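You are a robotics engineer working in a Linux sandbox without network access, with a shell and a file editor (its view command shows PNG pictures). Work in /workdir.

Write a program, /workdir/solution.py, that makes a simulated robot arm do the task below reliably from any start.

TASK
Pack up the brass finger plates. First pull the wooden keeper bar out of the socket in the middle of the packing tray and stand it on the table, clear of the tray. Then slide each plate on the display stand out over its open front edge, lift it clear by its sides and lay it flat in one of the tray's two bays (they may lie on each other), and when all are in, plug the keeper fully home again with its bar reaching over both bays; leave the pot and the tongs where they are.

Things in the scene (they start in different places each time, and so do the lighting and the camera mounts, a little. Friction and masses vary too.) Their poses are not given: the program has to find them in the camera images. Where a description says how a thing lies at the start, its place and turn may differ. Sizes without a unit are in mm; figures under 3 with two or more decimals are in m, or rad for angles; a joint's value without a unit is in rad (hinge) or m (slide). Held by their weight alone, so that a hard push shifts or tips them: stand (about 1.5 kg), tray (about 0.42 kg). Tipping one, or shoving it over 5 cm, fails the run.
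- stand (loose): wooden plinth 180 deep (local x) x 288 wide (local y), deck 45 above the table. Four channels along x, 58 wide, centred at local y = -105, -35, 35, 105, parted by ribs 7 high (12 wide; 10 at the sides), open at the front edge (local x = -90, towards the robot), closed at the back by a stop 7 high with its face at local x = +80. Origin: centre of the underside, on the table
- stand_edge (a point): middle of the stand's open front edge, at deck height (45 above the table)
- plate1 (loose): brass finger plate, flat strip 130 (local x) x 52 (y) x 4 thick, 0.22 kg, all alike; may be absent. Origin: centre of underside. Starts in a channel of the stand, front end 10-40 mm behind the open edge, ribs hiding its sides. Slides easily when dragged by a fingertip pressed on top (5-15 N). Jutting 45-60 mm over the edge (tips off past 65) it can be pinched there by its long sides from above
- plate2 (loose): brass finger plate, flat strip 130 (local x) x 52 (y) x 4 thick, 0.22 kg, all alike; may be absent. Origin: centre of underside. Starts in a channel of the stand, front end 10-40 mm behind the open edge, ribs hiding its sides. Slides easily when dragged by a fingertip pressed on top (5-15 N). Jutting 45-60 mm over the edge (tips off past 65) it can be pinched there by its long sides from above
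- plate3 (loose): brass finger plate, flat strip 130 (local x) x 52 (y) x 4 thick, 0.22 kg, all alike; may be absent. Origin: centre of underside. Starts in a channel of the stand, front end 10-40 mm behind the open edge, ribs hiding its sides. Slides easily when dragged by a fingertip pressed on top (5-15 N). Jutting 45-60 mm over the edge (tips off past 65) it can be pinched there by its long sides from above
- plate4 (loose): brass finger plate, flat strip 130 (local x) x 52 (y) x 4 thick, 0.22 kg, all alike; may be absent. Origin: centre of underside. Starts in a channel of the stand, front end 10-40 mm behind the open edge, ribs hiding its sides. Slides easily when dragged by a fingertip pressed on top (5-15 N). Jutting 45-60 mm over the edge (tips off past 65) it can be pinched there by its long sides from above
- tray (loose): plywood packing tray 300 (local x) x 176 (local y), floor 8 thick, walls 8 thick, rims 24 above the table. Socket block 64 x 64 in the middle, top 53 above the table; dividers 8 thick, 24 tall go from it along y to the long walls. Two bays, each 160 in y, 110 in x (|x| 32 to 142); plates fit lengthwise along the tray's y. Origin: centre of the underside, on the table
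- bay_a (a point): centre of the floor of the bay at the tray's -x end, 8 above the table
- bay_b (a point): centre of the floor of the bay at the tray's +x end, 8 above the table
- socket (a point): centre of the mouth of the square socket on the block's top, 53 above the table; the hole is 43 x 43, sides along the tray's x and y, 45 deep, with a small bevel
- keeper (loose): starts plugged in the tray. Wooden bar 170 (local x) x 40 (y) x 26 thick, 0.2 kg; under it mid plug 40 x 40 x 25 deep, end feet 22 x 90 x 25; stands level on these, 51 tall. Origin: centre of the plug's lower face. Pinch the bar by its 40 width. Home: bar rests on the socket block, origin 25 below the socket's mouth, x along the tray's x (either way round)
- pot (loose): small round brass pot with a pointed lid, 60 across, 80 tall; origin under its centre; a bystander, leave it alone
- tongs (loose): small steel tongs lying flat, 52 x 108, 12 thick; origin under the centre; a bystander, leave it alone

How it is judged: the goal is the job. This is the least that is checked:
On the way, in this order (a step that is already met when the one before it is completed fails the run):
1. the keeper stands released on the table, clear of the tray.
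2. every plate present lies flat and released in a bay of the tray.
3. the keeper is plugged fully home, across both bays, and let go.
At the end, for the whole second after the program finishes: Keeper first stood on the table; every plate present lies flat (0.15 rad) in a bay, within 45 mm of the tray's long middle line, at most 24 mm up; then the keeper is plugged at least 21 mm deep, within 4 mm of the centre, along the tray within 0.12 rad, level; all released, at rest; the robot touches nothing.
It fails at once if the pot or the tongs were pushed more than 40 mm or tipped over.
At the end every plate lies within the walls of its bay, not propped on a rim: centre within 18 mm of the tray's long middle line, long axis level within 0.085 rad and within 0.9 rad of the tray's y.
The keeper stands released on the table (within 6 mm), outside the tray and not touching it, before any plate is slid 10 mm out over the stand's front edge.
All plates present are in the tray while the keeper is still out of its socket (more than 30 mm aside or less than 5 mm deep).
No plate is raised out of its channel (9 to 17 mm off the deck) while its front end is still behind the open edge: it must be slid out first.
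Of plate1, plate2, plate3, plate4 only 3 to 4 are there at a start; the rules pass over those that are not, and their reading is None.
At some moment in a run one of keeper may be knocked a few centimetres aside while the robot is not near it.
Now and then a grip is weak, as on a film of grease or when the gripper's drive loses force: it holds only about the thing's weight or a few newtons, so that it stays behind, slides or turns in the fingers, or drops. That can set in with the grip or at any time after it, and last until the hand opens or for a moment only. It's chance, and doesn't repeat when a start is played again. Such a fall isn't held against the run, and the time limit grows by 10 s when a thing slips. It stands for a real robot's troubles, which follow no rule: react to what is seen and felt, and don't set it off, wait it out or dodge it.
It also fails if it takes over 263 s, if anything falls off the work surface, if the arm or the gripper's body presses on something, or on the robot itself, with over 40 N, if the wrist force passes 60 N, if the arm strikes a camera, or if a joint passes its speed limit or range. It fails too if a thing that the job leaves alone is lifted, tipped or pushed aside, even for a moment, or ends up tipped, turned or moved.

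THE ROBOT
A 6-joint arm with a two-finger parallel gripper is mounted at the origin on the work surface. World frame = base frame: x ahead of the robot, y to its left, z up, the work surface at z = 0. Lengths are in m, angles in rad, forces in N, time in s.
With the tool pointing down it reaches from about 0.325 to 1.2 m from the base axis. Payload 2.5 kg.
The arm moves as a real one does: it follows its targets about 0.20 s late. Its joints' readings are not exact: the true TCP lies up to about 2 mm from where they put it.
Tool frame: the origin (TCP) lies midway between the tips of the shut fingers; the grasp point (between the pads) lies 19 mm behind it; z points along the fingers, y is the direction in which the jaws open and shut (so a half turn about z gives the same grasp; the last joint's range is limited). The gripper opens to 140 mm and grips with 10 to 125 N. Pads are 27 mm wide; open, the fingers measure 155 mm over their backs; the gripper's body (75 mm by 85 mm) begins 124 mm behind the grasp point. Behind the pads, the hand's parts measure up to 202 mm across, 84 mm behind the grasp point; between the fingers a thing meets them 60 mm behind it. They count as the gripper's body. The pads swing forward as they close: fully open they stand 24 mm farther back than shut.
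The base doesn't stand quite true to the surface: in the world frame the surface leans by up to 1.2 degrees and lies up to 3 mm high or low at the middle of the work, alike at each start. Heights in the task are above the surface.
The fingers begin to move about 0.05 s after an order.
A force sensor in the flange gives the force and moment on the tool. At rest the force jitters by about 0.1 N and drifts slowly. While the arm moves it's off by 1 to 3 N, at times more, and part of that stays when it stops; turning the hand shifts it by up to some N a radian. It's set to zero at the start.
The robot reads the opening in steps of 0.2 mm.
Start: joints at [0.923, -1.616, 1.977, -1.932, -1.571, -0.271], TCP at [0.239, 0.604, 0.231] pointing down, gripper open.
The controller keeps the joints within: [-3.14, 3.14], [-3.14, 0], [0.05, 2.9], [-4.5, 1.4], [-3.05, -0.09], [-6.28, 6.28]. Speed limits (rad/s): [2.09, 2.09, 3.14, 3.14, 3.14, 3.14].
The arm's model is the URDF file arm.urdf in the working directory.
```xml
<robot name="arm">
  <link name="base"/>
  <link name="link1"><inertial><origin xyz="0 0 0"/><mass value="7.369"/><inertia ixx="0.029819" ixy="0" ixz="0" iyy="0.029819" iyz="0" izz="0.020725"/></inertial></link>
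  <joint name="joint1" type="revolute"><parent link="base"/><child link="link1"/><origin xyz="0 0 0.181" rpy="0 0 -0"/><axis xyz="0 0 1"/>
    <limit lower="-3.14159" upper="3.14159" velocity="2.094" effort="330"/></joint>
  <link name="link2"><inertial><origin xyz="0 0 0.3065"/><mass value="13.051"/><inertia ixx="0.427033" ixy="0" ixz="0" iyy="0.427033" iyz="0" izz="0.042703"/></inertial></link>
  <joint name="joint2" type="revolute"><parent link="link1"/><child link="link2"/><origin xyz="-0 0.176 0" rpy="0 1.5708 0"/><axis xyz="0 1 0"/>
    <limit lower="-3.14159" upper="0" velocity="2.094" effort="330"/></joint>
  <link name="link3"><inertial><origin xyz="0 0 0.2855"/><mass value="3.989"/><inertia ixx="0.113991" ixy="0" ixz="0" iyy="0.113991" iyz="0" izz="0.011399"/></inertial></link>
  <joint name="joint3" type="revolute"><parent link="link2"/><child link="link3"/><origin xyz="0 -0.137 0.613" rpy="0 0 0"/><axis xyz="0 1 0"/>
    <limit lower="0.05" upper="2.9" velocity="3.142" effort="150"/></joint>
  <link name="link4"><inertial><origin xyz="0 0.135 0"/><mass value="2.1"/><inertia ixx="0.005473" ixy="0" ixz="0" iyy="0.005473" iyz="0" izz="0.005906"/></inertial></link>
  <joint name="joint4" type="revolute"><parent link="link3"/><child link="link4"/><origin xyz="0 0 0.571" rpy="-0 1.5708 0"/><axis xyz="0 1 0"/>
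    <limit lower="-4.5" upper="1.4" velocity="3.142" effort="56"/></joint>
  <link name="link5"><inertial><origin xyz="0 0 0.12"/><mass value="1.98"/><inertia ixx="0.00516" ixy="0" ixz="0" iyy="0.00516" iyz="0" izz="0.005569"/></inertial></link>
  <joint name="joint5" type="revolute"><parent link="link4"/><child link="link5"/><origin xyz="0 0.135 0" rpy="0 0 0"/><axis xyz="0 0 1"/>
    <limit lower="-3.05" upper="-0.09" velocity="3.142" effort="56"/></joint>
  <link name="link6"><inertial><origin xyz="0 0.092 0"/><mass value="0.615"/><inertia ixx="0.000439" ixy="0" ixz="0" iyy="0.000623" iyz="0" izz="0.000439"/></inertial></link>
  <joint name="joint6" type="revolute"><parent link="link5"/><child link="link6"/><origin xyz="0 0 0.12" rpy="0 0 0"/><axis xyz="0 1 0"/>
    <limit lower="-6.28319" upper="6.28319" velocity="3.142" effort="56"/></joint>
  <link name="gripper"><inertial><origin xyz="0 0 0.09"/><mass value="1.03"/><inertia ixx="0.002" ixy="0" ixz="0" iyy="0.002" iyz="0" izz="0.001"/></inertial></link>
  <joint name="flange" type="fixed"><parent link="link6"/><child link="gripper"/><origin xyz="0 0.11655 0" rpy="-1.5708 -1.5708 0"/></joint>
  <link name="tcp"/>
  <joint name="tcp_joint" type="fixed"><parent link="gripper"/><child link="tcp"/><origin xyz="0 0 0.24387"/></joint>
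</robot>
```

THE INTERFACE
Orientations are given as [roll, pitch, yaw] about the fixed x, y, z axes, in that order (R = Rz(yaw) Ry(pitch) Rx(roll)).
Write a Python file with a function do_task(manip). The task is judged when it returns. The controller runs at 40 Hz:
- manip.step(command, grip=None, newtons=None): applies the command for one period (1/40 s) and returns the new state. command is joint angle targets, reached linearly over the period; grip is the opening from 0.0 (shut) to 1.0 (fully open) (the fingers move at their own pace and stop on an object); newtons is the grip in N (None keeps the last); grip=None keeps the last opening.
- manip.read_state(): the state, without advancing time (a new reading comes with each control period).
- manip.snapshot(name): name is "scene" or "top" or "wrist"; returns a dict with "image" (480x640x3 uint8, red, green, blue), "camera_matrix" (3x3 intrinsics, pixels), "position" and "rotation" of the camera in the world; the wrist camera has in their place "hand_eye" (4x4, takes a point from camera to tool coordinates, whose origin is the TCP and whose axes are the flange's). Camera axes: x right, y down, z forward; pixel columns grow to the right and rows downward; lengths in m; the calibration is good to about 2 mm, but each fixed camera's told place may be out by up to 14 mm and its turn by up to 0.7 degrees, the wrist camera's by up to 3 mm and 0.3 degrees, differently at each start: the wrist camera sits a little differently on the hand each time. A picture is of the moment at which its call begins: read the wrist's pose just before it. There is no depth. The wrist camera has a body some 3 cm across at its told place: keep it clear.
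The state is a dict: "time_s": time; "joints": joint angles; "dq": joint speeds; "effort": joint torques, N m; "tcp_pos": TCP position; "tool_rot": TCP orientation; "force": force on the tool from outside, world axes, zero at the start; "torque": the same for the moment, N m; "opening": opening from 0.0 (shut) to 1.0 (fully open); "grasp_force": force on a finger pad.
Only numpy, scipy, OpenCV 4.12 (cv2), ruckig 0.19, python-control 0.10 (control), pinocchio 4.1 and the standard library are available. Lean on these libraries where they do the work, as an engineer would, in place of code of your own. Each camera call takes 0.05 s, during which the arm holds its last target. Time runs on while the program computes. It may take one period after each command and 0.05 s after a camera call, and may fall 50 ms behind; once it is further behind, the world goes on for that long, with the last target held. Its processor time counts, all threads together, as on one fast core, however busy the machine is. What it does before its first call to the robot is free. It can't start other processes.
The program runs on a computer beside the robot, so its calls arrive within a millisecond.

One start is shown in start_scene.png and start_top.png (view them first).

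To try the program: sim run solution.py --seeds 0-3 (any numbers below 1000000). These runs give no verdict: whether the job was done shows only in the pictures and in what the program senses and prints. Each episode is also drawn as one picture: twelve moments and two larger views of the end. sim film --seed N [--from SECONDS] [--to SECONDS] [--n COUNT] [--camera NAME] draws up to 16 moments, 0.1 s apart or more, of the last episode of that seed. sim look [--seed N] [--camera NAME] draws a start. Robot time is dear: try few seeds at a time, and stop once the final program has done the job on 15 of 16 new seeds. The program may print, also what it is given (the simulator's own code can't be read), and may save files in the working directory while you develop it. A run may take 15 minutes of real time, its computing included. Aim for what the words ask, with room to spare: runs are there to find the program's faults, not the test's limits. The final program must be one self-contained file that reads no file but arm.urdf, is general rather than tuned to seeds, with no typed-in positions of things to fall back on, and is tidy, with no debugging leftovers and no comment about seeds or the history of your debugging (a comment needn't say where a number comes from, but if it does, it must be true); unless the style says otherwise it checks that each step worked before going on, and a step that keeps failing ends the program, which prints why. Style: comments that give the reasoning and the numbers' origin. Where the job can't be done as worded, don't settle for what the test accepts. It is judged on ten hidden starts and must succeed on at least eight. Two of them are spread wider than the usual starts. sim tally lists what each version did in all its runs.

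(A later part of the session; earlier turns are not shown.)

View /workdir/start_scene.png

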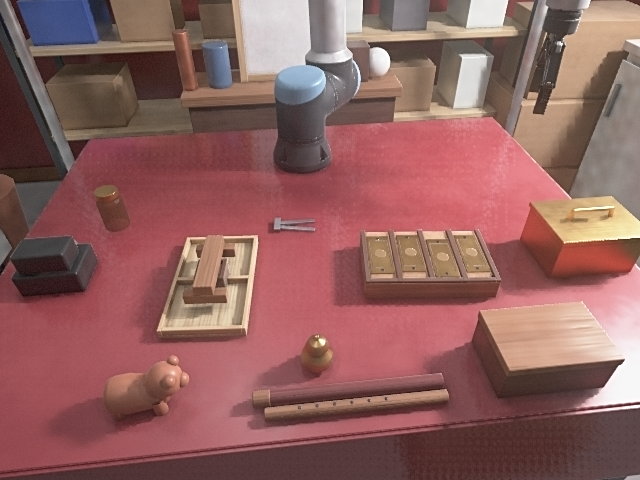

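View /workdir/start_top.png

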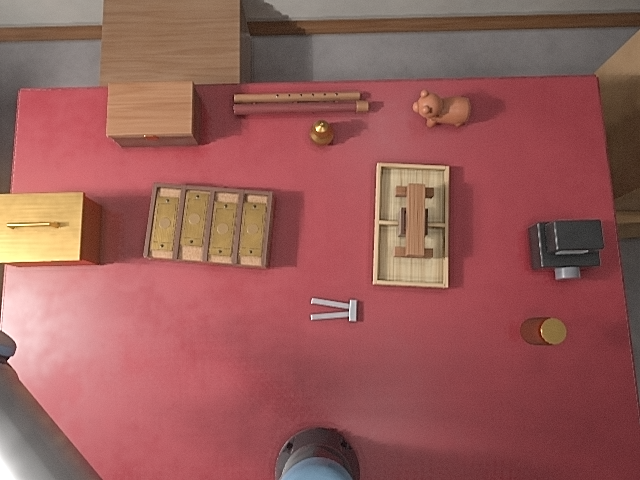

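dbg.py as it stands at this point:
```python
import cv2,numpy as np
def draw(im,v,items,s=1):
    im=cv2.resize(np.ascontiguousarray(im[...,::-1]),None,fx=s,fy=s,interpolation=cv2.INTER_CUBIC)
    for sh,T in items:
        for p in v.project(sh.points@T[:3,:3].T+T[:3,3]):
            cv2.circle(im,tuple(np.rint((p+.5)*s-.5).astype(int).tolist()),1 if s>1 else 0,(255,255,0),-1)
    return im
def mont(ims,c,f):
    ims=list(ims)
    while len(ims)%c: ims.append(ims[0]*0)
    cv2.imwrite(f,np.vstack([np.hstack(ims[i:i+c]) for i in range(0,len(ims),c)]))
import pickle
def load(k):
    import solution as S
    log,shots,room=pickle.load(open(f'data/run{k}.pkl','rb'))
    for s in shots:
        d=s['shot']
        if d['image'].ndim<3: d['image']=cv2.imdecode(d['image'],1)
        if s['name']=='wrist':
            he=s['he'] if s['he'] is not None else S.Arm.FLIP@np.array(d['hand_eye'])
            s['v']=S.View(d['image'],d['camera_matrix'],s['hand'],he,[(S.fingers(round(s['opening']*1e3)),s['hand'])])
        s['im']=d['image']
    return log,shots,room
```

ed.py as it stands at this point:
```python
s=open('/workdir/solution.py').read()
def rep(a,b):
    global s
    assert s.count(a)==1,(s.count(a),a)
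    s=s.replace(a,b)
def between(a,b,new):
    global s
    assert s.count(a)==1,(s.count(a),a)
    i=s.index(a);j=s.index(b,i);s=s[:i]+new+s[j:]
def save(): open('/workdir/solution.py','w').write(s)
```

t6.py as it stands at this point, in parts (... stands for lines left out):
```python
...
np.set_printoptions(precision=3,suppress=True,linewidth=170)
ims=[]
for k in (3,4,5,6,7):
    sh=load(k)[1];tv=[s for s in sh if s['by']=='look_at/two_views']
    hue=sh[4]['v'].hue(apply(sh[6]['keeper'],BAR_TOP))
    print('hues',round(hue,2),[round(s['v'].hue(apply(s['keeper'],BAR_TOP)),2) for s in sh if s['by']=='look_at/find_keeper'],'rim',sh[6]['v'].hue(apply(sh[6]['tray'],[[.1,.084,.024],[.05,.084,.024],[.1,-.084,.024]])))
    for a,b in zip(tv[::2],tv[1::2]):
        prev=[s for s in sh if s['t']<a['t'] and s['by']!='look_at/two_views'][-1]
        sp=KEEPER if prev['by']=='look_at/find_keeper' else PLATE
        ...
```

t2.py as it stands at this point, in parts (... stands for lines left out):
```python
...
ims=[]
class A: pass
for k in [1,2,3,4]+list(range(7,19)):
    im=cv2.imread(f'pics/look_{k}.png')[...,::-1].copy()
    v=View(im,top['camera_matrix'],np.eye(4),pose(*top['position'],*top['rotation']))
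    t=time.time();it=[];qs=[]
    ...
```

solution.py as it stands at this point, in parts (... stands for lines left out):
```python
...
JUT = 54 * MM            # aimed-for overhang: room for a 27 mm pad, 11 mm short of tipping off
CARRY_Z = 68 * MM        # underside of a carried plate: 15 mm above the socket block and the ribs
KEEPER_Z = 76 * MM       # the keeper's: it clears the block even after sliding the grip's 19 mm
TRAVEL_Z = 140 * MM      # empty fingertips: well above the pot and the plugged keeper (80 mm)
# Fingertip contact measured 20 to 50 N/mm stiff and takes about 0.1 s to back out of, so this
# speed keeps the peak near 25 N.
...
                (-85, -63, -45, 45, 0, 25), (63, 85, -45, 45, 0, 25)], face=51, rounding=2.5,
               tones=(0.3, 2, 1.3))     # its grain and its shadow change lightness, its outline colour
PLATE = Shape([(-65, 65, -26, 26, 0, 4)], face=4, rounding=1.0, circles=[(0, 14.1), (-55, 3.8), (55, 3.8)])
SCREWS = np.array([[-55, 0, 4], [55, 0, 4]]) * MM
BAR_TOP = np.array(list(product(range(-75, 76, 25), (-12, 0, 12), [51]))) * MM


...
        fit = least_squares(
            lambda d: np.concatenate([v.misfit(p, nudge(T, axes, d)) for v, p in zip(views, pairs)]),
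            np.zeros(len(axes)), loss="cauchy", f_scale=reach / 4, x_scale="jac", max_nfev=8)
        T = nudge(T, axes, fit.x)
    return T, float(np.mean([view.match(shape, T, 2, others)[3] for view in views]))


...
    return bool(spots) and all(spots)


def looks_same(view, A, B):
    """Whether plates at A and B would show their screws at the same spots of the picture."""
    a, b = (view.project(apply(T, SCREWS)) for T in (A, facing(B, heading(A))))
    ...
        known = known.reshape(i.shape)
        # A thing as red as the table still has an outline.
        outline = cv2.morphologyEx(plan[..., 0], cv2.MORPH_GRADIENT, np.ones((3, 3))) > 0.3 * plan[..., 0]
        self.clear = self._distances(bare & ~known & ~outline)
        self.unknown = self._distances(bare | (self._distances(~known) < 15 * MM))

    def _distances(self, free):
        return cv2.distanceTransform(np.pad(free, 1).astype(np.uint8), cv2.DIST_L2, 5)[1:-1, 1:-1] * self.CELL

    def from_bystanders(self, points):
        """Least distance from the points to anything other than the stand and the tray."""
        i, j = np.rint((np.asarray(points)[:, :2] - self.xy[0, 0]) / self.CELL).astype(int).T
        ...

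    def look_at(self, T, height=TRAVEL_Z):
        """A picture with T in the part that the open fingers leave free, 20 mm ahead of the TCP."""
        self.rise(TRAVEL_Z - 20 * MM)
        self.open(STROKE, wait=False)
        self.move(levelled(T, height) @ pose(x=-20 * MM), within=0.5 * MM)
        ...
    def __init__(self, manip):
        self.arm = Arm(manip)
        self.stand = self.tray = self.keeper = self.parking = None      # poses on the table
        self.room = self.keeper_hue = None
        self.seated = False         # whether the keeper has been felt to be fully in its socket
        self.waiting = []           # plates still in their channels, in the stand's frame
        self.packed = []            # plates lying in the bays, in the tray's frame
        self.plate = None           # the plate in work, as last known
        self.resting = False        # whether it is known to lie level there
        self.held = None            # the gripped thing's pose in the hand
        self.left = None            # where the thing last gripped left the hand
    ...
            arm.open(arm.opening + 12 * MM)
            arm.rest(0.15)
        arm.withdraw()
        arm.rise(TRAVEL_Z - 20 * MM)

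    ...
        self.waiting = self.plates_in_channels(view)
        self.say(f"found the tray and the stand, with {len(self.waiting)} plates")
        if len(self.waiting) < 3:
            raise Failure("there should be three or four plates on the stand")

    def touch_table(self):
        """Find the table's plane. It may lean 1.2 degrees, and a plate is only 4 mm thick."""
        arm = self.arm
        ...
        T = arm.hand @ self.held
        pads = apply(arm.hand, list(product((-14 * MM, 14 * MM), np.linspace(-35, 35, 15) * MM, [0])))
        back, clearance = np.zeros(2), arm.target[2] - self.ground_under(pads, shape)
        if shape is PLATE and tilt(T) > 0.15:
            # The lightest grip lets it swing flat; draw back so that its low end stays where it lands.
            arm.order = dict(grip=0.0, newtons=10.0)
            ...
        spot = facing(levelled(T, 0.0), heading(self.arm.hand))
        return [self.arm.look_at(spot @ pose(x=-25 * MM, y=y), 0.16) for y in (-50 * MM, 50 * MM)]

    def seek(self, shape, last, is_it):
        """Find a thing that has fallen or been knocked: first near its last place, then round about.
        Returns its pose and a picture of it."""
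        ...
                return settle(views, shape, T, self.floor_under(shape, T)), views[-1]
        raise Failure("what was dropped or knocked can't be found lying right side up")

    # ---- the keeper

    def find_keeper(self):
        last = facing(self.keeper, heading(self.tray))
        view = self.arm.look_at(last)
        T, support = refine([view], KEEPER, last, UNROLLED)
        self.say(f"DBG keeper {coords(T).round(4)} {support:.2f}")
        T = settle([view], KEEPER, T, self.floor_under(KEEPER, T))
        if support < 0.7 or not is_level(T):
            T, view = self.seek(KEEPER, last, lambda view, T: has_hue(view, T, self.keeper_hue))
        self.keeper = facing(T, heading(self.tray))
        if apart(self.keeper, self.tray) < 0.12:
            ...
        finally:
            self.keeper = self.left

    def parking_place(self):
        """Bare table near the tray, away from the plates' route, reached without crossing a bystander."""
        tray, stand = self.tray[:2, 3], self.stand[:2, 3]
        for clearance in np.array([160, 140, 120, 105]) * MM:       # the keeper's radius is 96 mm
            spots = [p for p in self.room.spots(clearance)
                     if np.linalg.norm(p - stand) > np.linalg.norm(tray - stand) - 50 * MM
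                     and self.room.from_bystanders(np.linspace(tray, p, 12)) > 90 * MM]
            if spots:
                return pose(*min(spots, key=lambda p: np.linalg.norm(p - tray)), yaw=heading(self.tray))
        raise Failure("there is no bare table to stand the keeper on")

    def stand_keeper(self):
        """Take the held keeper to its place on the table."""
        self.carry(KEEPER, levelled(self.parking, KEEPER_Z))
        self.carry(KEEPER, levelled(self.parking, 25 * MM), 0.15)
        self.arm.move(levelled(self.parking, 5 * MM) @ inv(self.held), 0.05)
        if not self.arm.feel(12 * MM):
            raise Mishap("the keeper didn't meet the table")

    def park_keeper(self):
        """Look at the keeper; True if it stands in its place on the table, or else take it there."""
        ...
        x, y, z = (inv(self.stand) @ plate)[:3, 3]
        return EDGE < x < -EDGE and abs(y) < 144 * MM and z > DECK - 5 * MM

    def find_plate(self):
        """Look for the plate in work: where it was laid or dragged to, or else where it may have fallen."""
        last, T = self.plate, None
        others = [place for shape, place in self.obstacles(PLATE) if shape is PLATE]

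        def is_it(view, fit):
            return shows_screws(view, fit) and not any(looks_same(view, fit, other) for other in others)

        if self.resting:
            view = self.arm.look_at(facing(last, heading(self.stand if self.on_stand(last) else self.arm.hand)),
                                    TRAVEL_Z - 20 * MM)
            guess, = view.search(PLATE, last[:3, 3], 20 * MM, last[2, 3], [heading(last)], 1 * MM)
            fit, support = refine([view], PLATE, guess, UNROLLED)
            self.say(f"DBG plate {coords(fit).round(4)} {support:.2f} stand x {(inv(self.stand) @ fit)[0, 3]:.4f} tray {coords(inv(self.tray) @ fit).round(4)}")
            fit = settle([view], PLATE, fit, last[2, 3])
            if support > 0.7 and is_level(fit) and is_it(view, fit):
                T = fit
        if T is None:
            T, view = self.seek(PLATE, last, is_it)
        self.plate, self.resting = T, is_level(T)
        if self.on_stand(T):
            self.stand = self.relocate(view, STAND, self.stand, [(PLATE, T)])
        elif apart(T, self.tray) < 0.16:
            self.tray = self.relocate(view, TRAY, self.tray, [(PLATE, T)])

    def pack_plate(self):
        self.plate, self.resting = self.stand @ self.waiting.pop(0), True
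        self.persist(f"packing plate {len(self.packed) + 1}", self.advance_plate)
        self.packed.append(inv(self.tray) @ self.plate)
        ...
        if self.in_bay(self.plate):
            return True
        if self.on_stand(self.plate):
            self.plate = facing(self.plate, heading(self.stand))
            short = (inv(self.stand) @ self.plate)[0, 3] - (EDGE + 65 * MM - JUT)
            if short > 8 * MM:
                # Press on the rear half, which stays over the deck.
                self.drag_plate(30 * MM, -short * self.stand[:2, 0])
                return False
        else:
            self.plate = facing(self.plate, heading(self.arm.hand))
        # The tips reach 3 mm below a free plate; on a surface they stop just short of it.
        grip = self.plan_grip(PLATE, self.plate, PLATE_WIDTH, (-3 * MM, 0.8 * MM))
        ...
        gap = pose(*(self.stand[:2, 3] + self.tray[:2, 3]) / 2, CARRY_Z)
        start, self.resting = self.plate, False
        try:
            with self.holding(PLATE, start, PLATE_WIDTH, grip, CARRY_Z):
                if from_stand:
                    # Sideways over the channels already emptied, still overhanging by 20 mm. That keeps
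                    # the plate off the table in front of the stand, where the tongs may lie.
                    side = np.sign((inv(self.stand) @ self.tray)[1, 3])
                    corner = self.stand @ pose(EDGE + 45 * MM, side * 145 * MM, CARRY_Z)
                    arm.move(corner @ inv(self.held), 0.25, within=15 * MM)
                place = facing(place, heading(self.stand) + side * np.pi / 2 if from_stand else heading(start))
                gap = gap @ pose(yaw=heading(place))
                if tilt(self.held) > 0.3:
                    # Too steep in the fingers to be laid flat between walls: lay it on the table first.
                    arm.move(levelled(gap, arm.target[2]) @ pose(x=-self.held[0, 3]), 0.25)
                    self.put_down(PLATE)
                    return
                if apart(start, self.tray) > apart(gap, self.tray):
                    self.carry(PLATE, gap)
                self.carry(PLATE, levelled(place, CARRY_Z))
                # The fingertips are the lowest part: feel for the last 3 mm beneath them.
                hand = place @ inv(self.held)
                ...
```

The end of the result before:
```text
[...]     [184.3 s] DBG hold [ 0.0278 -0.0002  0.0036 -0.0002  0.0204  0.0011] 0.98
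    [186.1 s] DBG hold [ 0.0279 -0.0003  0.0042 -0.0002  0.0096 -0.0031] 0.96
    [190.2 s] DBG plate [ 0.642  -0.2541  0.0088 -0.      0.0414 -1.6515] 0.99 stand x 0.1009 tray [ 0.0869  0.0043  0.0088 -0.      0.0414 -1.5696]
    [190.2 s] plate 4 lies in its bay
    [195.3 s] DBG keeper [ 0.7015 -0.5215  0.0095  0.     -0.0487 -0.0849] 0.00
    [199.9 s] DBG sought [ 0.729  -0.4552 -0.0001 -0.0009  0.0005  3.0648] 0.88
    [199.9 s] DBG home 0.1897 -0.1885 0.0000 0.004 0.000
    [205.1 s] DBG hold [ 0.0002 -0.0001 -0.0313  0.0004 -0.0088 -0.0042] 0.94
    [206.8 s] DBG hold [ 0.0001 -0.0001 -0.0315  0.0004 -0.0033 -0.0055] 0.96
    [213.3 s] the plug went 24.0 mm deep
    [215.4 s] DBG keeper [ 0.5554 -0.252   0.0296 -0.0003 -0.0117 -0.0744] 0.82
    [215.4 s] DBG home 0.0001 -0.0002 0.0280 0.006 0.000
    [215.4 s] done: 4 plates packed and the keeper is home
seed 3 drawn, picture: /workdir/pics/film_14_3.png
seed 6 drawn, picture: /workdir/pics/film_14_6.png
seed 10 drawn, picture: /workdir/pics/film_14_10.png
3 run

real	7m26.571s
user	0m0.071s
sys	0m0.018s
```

```bash
cd /workdir; cat > t7.py <<'E'
from solution import *
from dbg import *
a=load(10)[1];b=load(9)[1]
ims=[s['im'][...,::-1].copy() for s in a if 153<s['t']<161]+[s['im'][...,::-1].copy() for s in b if s['t']==0 or 46.5<s['t']<55][:2]
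mont(ims[:6],3,'m1.png')
E
python3 t7.py
```

View /workdir/m1.png

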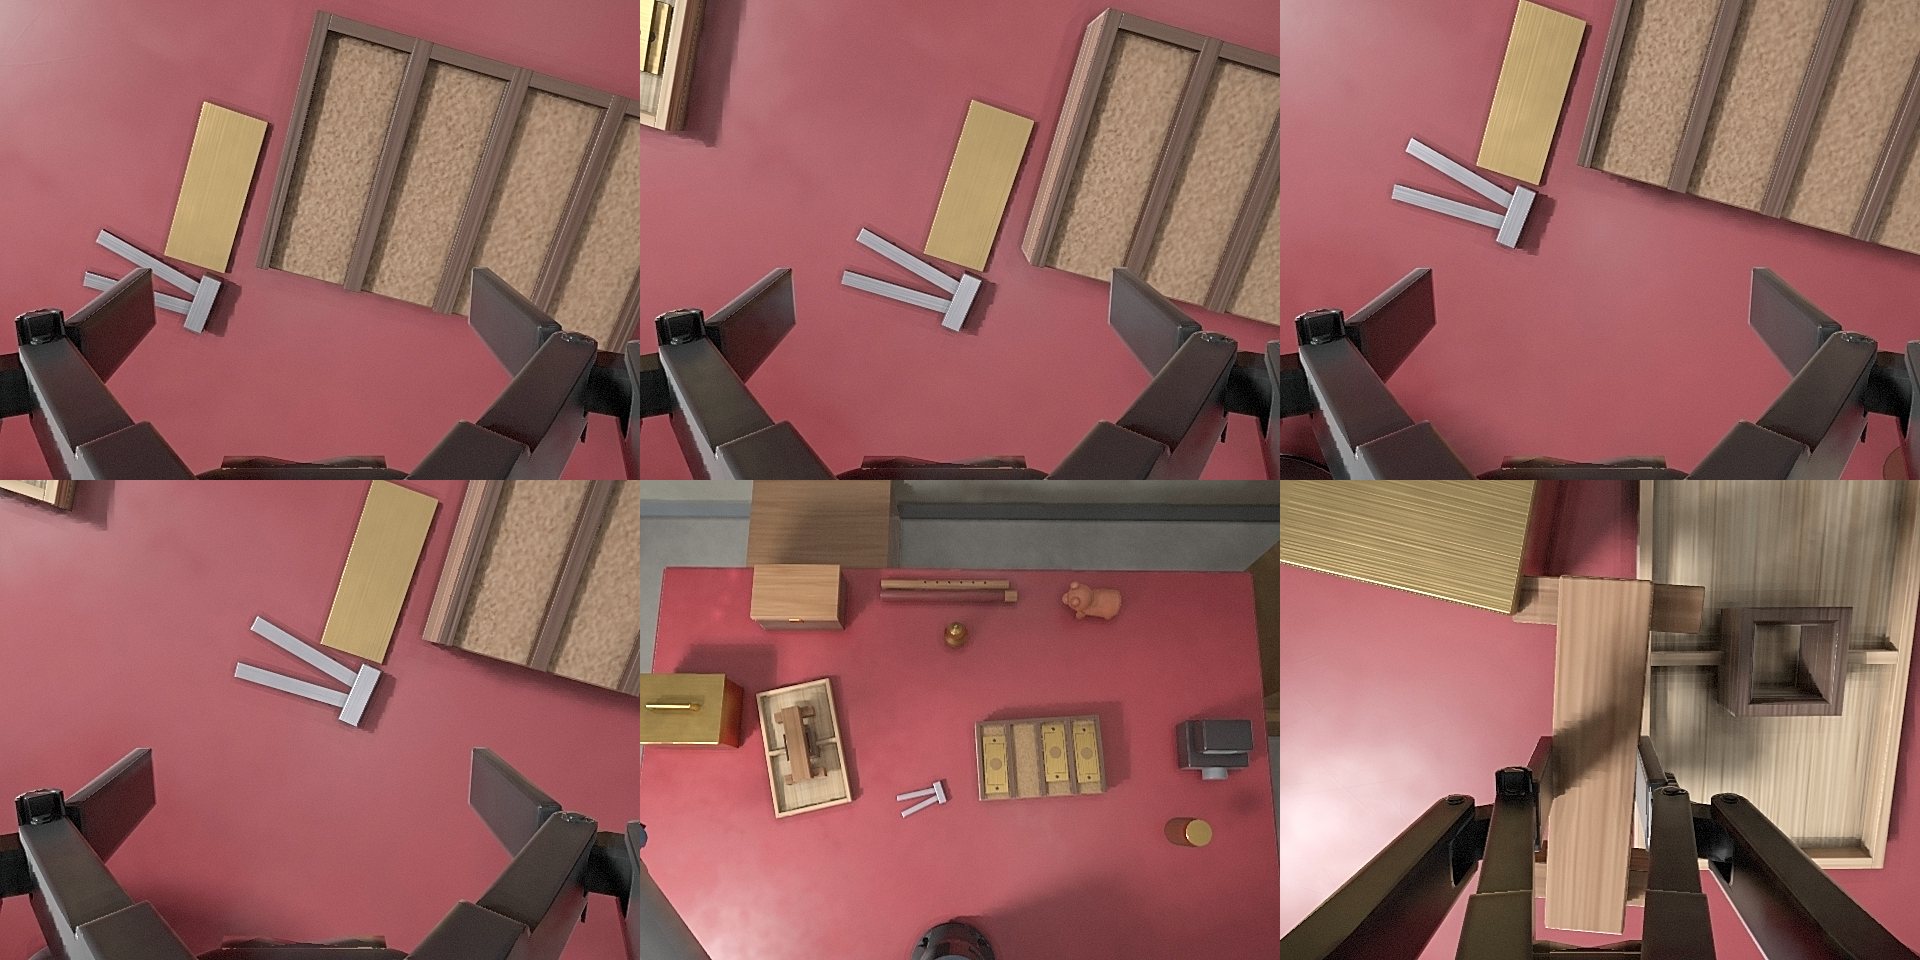

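```bash
cd /workdir; python3 - <<'E'
from ed import *
import ed
rep("SCREWS = np","BLANK = Shape([(-65, 65, -26, 26, 0, 4)], face=4, rounding=1.0)     # a plate that has turned over\nSCREWS = np")
rep("BAR_TOP = np","PLATE_TOP = np.array(list(product((-55, -40, -25, 0, 25, 40, 55), (-10, 0, 10), [4]))) * MM\nBAR_TOP = np")
rep("def looks_same(",'''def is_plain_brass(view, T, brass):
    """Whether a plate's face at T is nearly all of the colour (L, a, b) that brass was first seen with."""
    points = apply(T, PLATE_TOP)
    points = points[view.sees(points)]
    if len(points) < 10:
        return False
    light, red, yellow = np.transpose([view.colour(point[None]) for point in points])
    # The deck is 0.17 rad redder than brass; the tray's floor has less than 0.6 of its saturation.
    return np.mean((np.arctan2(yellow, red) > np.arctan2(brass[2], brass[1]) - 0.12)
                   & (yellow / light > 0.72 * brass[2] / brass[0])) > 0.85


def looks_same(''')
rep("        T = nudge(T, axes, fit.x)\n","""        step = nudge(np.eye(4), axes, fit.x)
        if np.linalg.norm(step[:3, 3]) > 80 * MM:       # too few edges to hold the fit
            return T, 0.0
        T = T @ step
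""")
between("        self.clear = self._distances","    def _distances",'''        around_known = self._distances(~known) < 20 * MM
        self.clear = self._distances(bare & ~known & ~outline)
        self.sure_bystanders = self._distances(bare | around_known)
        self.likely_bystanders = self._distances((bare & ~outline) | around_known)

''')
between("    def from_bystanders","    def spots",'''    def from_bystanders(self, points, wary=False):
        """Least distance from the points to anything other than the stand and the tray.
        If wary, a sharp outline counts as a thing, though it may be only a shadow's."""
        i, j = np.rint((np.asarray(points)[:, :2] - self.xy[0, 0]) / self.CELL).astype(int).T
        distances = self.likely_bystanders if wary else self.sure_bystanders
        return distances[j.clip(0, self.SIZE[1] - 1), i.clip(0, self.SIZE[0] - 1)].min()

''')
between("    def parking_place","    def stand_keeper",'''    def parking_place(self):
        """Bare table on the tray's side, off the plates' route, with a clear straight way to it."""
        tray, stand = self.tray[:2, 3], self.stand[:2, 3]
        outline = KEEPER.points[::6] @ self.tray[:3, :3].T

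        def cost(spot):
            swept = np.concatenate([outline[:, :2] + p for p in np.linspace(tray, spot, 12)])
            # Up to 60 mm, each mm of room along the way is worth 10 mm of distance.
            return np.linalg.norm(spot - tray) - 10 * min(self.room.from_bystanders(swept, wary=True), 60 * MM)

        # The keeper's radius is 96 mm; the rest is for the knock that it may get.
        for clearance in np.array([160, 140, 120, 105]) * MM:
            spots = [p for p in self.room.spots(clearance)
                     if np.linalg.norm(p - stand) > np.linalg.norm(tray - stand) - 50 * MM]
            if spots:
                return pose(*min(spots, key=cost), yaw=heading(self.tray))
        raise Failure("there is no bare table to stand the keeper on")

''')
rep("TRAVEL_Z = 140 * MM      # empty fingertips: well above the pot and the plugged keeper (80 mm)","TRAVEL_Z = 130 * MM      # empty fingertips: well above the pot and the plugged keeper (80 mm)")
ed.s=ed.s.replace("""heading(self.stand if self.on_stand(last) else self.arm.hand)),
                                    TRAVEL_Z - 20 * MM)""","heading(self.stand if self.on_stand(last) else self.arm.hand)))").replace("TRAVEL_Z - 20 * MM","TRAVEL_Z")
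rep("view = self.arm.look_at(last)","view = self.arm.look_at(last, 0.15)")
# seek with several possible looks
between("    def seek(self","    # ---- the keeper",'''    def seek(self, last, looks):
        """Find a thing that has fallen or been knocked: first near its last place, then round about.

        looks: the ways it may look, as {shape: is_it(view, pose)}. Returns shape, pose and a picture."""
        for shift in ((0, 0), (-0.08, 0), (0.08, 0), (0, 0.12), (0, -0.12)):
            spot = pose(*shift) @ levelled(last, 0.0)
            if np.linalg.norm(spot[:2, 3]) < 0.37:      # too near the base to look down on
                continue
            around = self.two_views(spot)
            for shape, is_it in looks.items():
                views = around
                T, support = hunt(views, shape, spot[:3, 3], self.obstacles(shape), is_it)
                if support > 0.6 and (apart(T, spot) > 60 * MM or support < 0.7):
                    views = self.two_views(T)
                    T, support = refine(views, shape, T, FREE, reaches=(8, 5, 3, 2))
                self.say(f"DBG sought {None if T is None else coords(T).round(4)} {support:.2f} {shape is BLANK}")
                if support > 0.68:      # wrong fits were seen to reach 0.66
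                    return shape, settle(views, shape, T, self.floor_under(shape, T)), views[-1]
        raise Failure("what was dropped or knocked can't be found, or lies in a way that isn't known")

''')
rep("T, view = self.seek(KEEPER, last, lambda view, T: has_hue(view, T, self.keeper_hue))","_, T, view = self.seek(last, {KEEPER: lambda view, T: has_hue(view, T, self.keeper_hue)})")
rep("if support < 0.7 or not is_level(T):","if support < 0.62 or not is_level(T) or not has_hue(view, T, self.keeper_hue):")
between("    def find_plate(self","        self.plate, self.resting = T",'''    def find_plate(self):
        """Look for the plate in work: where it was laid or dragged to, or else where it may have fallen."""
        last, T = self.plate, None
        others = [place for shape, place in self.obstacles(PLATE) if shape is PLATE]

        def is_new(view, fit):
            return not any(looks_same(view, fit, other) for other in others)

        looks = {PLATE: lambda view, fit: shows_screws(view, fit) and is_new(view, fit),
                 BLANK: lambda view, fit: is_plain_brass(view, fit, self.brass) and is_new(view, fit)}
        if self.resting:
            view = self.arm.look_at(facing(last, heading(self.stand if self.on_stand(last) else self.arm.hand)))
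            guess, = view.search(self.face, last[:3, 3], 20 * MM, last[2, 3], [heading(last)], 1 * MM)
            fit, support = refine([view], self.face, guess, UNROLLED)
            self.say(f"DBG plate {coords(fit).round(4)} {support:.2f} stand x {(inv(self.stand) @ fit)[0, 3]:.4f} tray {coords(inv(self.tray) @ fit).round(4)}")
            fit = settle([view], self.face, fit, last[2, 3])
            if support > 0.7 and is_level(fit) and looks[self.face](view, fit):
                T = fit
        if T is None:
            likeliest_first = sorted(looks.items(), key=lambda look: look[0] is not self.face)
            self.face, T, view = self.seek(last, dict(likeliest_first))
''')
rep("self.plate, self.resting = self.stand @ self.waiting.pop(0), True","self.plate, self.face, self.resting = self.stand @ self.waiting.pop(0), PLATE, True")
rep("        self.resting = False        #","        self.face = PLATE           # how it looks from above: PLATE or BLANK\n        self.resting = False        #")
rep("self.room = self.keeper_hue = None","self.room = None\n        self.keeper_hue = self.brass = None     # their colours in this start's light")
rep("""            raise Failure("there should be three or four plates on the stand")
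""","""            raise Failure("there should be three or four plates on the stand")
        self.brass = view.colour(np.concatenate([apply(self.stand @ T, PLATE_TOP) for T in self.waiting]))
""")
rep("if shape is PLATE and tilt(T) > 0.15","if shape is not KEEPER and tilt(T) > 0.15")
ed.s=ed.s.replace("self.holding(PLATE,","self.holding(self.face,").replace("self.carry(PLATE,","self.carry(self.face,").replace("self.put_down(PLATE)","self.put_down(self.face)")
between("                if from_stand:\n","                gap = gap @",'''                # The plate travels lengthwise with its free end trailing. If it falls across an edge
                # it then tips instead of rolling over, and if it swings down it rides over ribs and rims.
                trailing = np.arctan2(*(self.stand - self.tray)[1::-1, 3])
                place = facing(place, trailing if from_stand else heading(start))
                if from_stand:
                    # Turn it above the channels already emptied, not above the table in front of them,
                    # where the tongs may lie.
                    side = np.sign((inv(self.stand) @ self.tray)[1, 3])
                    turned = self.stand @ pose(EDGE + 40 * MM, side * CHANNELS[-1], CARRY_Z, yaw=-side * np.pi / 2)
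                    arm.move(turned @ inv(self.held), 0.35, within=15 * MM)
''')
between("            short = (inv(self.stand)","        else:\n            self.plate = facing",'''            x, _, z = (inv(self.stand) @ self.plate)[:3, 3]
            short = x - (EDGE + 65 * MM - JUT)
            # One that has fallen back onto the ribs near the edge is out of its channel already.
            if short > (8 * MM if z < DECK + 5 * MM else 45 * MM):
                # Press on the rear half, which stays over the deck.
                self.drag_plate(30 * MM * np.cos(heading(self.plate) - heading(self.stand)), -short * self.stand[:2, 0])
                return False
''')
save()
E
cat > t8.py <<'E'
from solution import *
from dbg import *
import time
np.set_printoptions(precision=3,suppress=True,linewidth=170)
sh=load(10)[1];s0=[s for s in sh if s['waiting']][0]
brass=sh[1]['v'].colour(np.concatenate([apply(s0['stand']@T,PLATE_TOP) for T in s0['waiting']]));print(brass)
a,b=[s for s in sh if 153<s['t']<157]
print(coords((r:=hunt([a['v'],b['v']],BLANK,a['plate'][:3,3],[(STAND,a['stand'])],lambda v,T:is_plain_brass(v,T,brass)))[0]),r[1])
# false positives of the blank look, in pictures with no blank plate
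for k in (5,6,7,8):
    sh=load(k)[1];s0=[s for s in sh if s['waiting']][0];tv=[s for s in sh if s['by']=='look_at/two_views']
    brass=sh[1]['v'].colour(np.concatenate([apply(s0['stand']@T,PLATE_TOP) for T in s0['waiting']]))
    for a,b in list(zip(tv[::2],tv[1::2]))[1:6]:
        oth=[a['stand']@T for T in a['waiting']]+[a['tray']@T for T in a['packed']]
        T,q=hunt([a['v'],b['v']],BLANK,(a['hand']@pose(.045,.05))[:3,3],[(STAND,a['stand']),(TRAY,a['tray'])]+[(PLATE,o) for o in oth],lambda v,T:is_plain_brass(v,T,brass) and not any(looks_same(v,T,o) for o in oth))
        print(k,round(a['t']),round(q,2),None if T is None else coords(T))
ims=[]
tops=[load(k)[1][0]['shot'] for k in (3,4,5,6,7,8,9,10)]
tops+=[dict(tops[0],image=cv2.imread(f'pics/look_{k}.png')[...,::-1].copy()) for k in (1,10,12,13,14,15,16,17)]
for top in tops:
    v=View(top['image'],top['camera_matrix'],np.eye(4),pose(*top['position'],*top['rotation']));it=[]
    for S in (STAND,TRAY):
        c,=v.search(S,(.6,0),.5,0,np.radians(np.arange(-90,90,5)),4*MM)
        T,q=refine([v],S,c,LEVEL,reaches=(3,2));it.append((S,T))
    j=Job.__new__(Job);j.stand,j.tray=it[0][1],it[1][1];j.room=R=Room(v,it+[(KEEPER,j.tray@pose(z=HOME))])
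    t=time.time();P=j.parking_place();print(coords(P),round(time.time()-t,2))
    o=draw(top['image'],v,[(KEEPER,levelled(j.tray*(1-u)+P*u,0)) for u in (.33,.66,1)])
    b=R.xy[R.likely_bystanders==0]
    for p in v.project(np.c_[b,0*b[:,0]]):cv2.circle(o,tuple(p.astype(int).tolist()),0,(255,0,0),-1)
    ims.append(cv2.resize(o[60:480],None,fx=.75,fy=.75,interpolation=cv2.INTER_AREA))
mont(ims,4,'m1.png')
E
python3 t8.py
```

View /workdir/m1.png

```text
[176.517   3.204  29.517]
[ 0.472 -0.07   0.    -0.    -0.015  0.085] 1.0
5 53 0.0 None
5 87 0.7 [ 0.493  0.086 -0.022 -0.268 -0.444  3.061]
5 91 0.74 [ 0.494  0.081 -0.013 -0.069 -0.504  3.017]
5 101 1.0 [0.485 0.042 0.001 0.005 0.02  2.983]
5 140 0.0 None
6 76 0.0 None
6 79 0.0 None
6 83 0.0 None
6 86 0.73 [ 0.416 -0.25  -0.01  -0.074 -0.256  0.509]
6 90 0.7 [ 0.417 -0.246 -0.009  0.07  -0.409  0.426]
7 75 0.74 [ 0.513 -0.057 -0.007 -0.043 -0.417  0.151]
7 113 0.0 None
7 116 0.0 None
7 121 0.0 None
7 124 0.0 None
8 51 0.0 None
8 89 0.75 [ 0.566  0.013 -0.017 -0.069 -0.464  1.518]
8 125 0.0 None
8 127 0.74 [ 0.606 -0.128  0.008  0.007  0.51   1.464]
8 196 0.0 None
[ 0.28   0.52   0.     0.     0.    -0.032] 0.0
[ 0.44  -0.38   0.     0.     0.    -0.174] 0.0
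[ 0.26  -0.34   0.     0.     0.    -0.231] 0.0
[ 0.32   0.48   0.     0.     0.    -0.208] 0.0
[ 0.24   0.36   0.     0.     0.    -0.235] 0.0
[ 0.72  -0.52   0.     0.     0.    -0.092] 0.0
[ 0.16   0.4    0.     0.    -0.     0.242] 0.0
[ 0.22   0.36   0.     0.    -0.     0.101] 0.0
[ 0.16   0.44   0.     0.    -0.     0.167] 0.0
[ 0.24   0.36   0.     0.    -0.     0.115] 0.0
[ 0.72  -0.52   0.     0.    -0.     0.095] 0.0
[ 0.16   0.4    0.     0.     0.    -0.141] 0.0
[ 0.14 -0.4   0.    0.    0.   -0.2 ] 0.0
[ 0.16   0.48   0.     0.     0.    -0.194] 0.0
[ 0.26   0.38   0.     0.     0.    -0.251] 0.01
[ 0.26   0.4    0.     0.    -0.     0.064] 0.01
```

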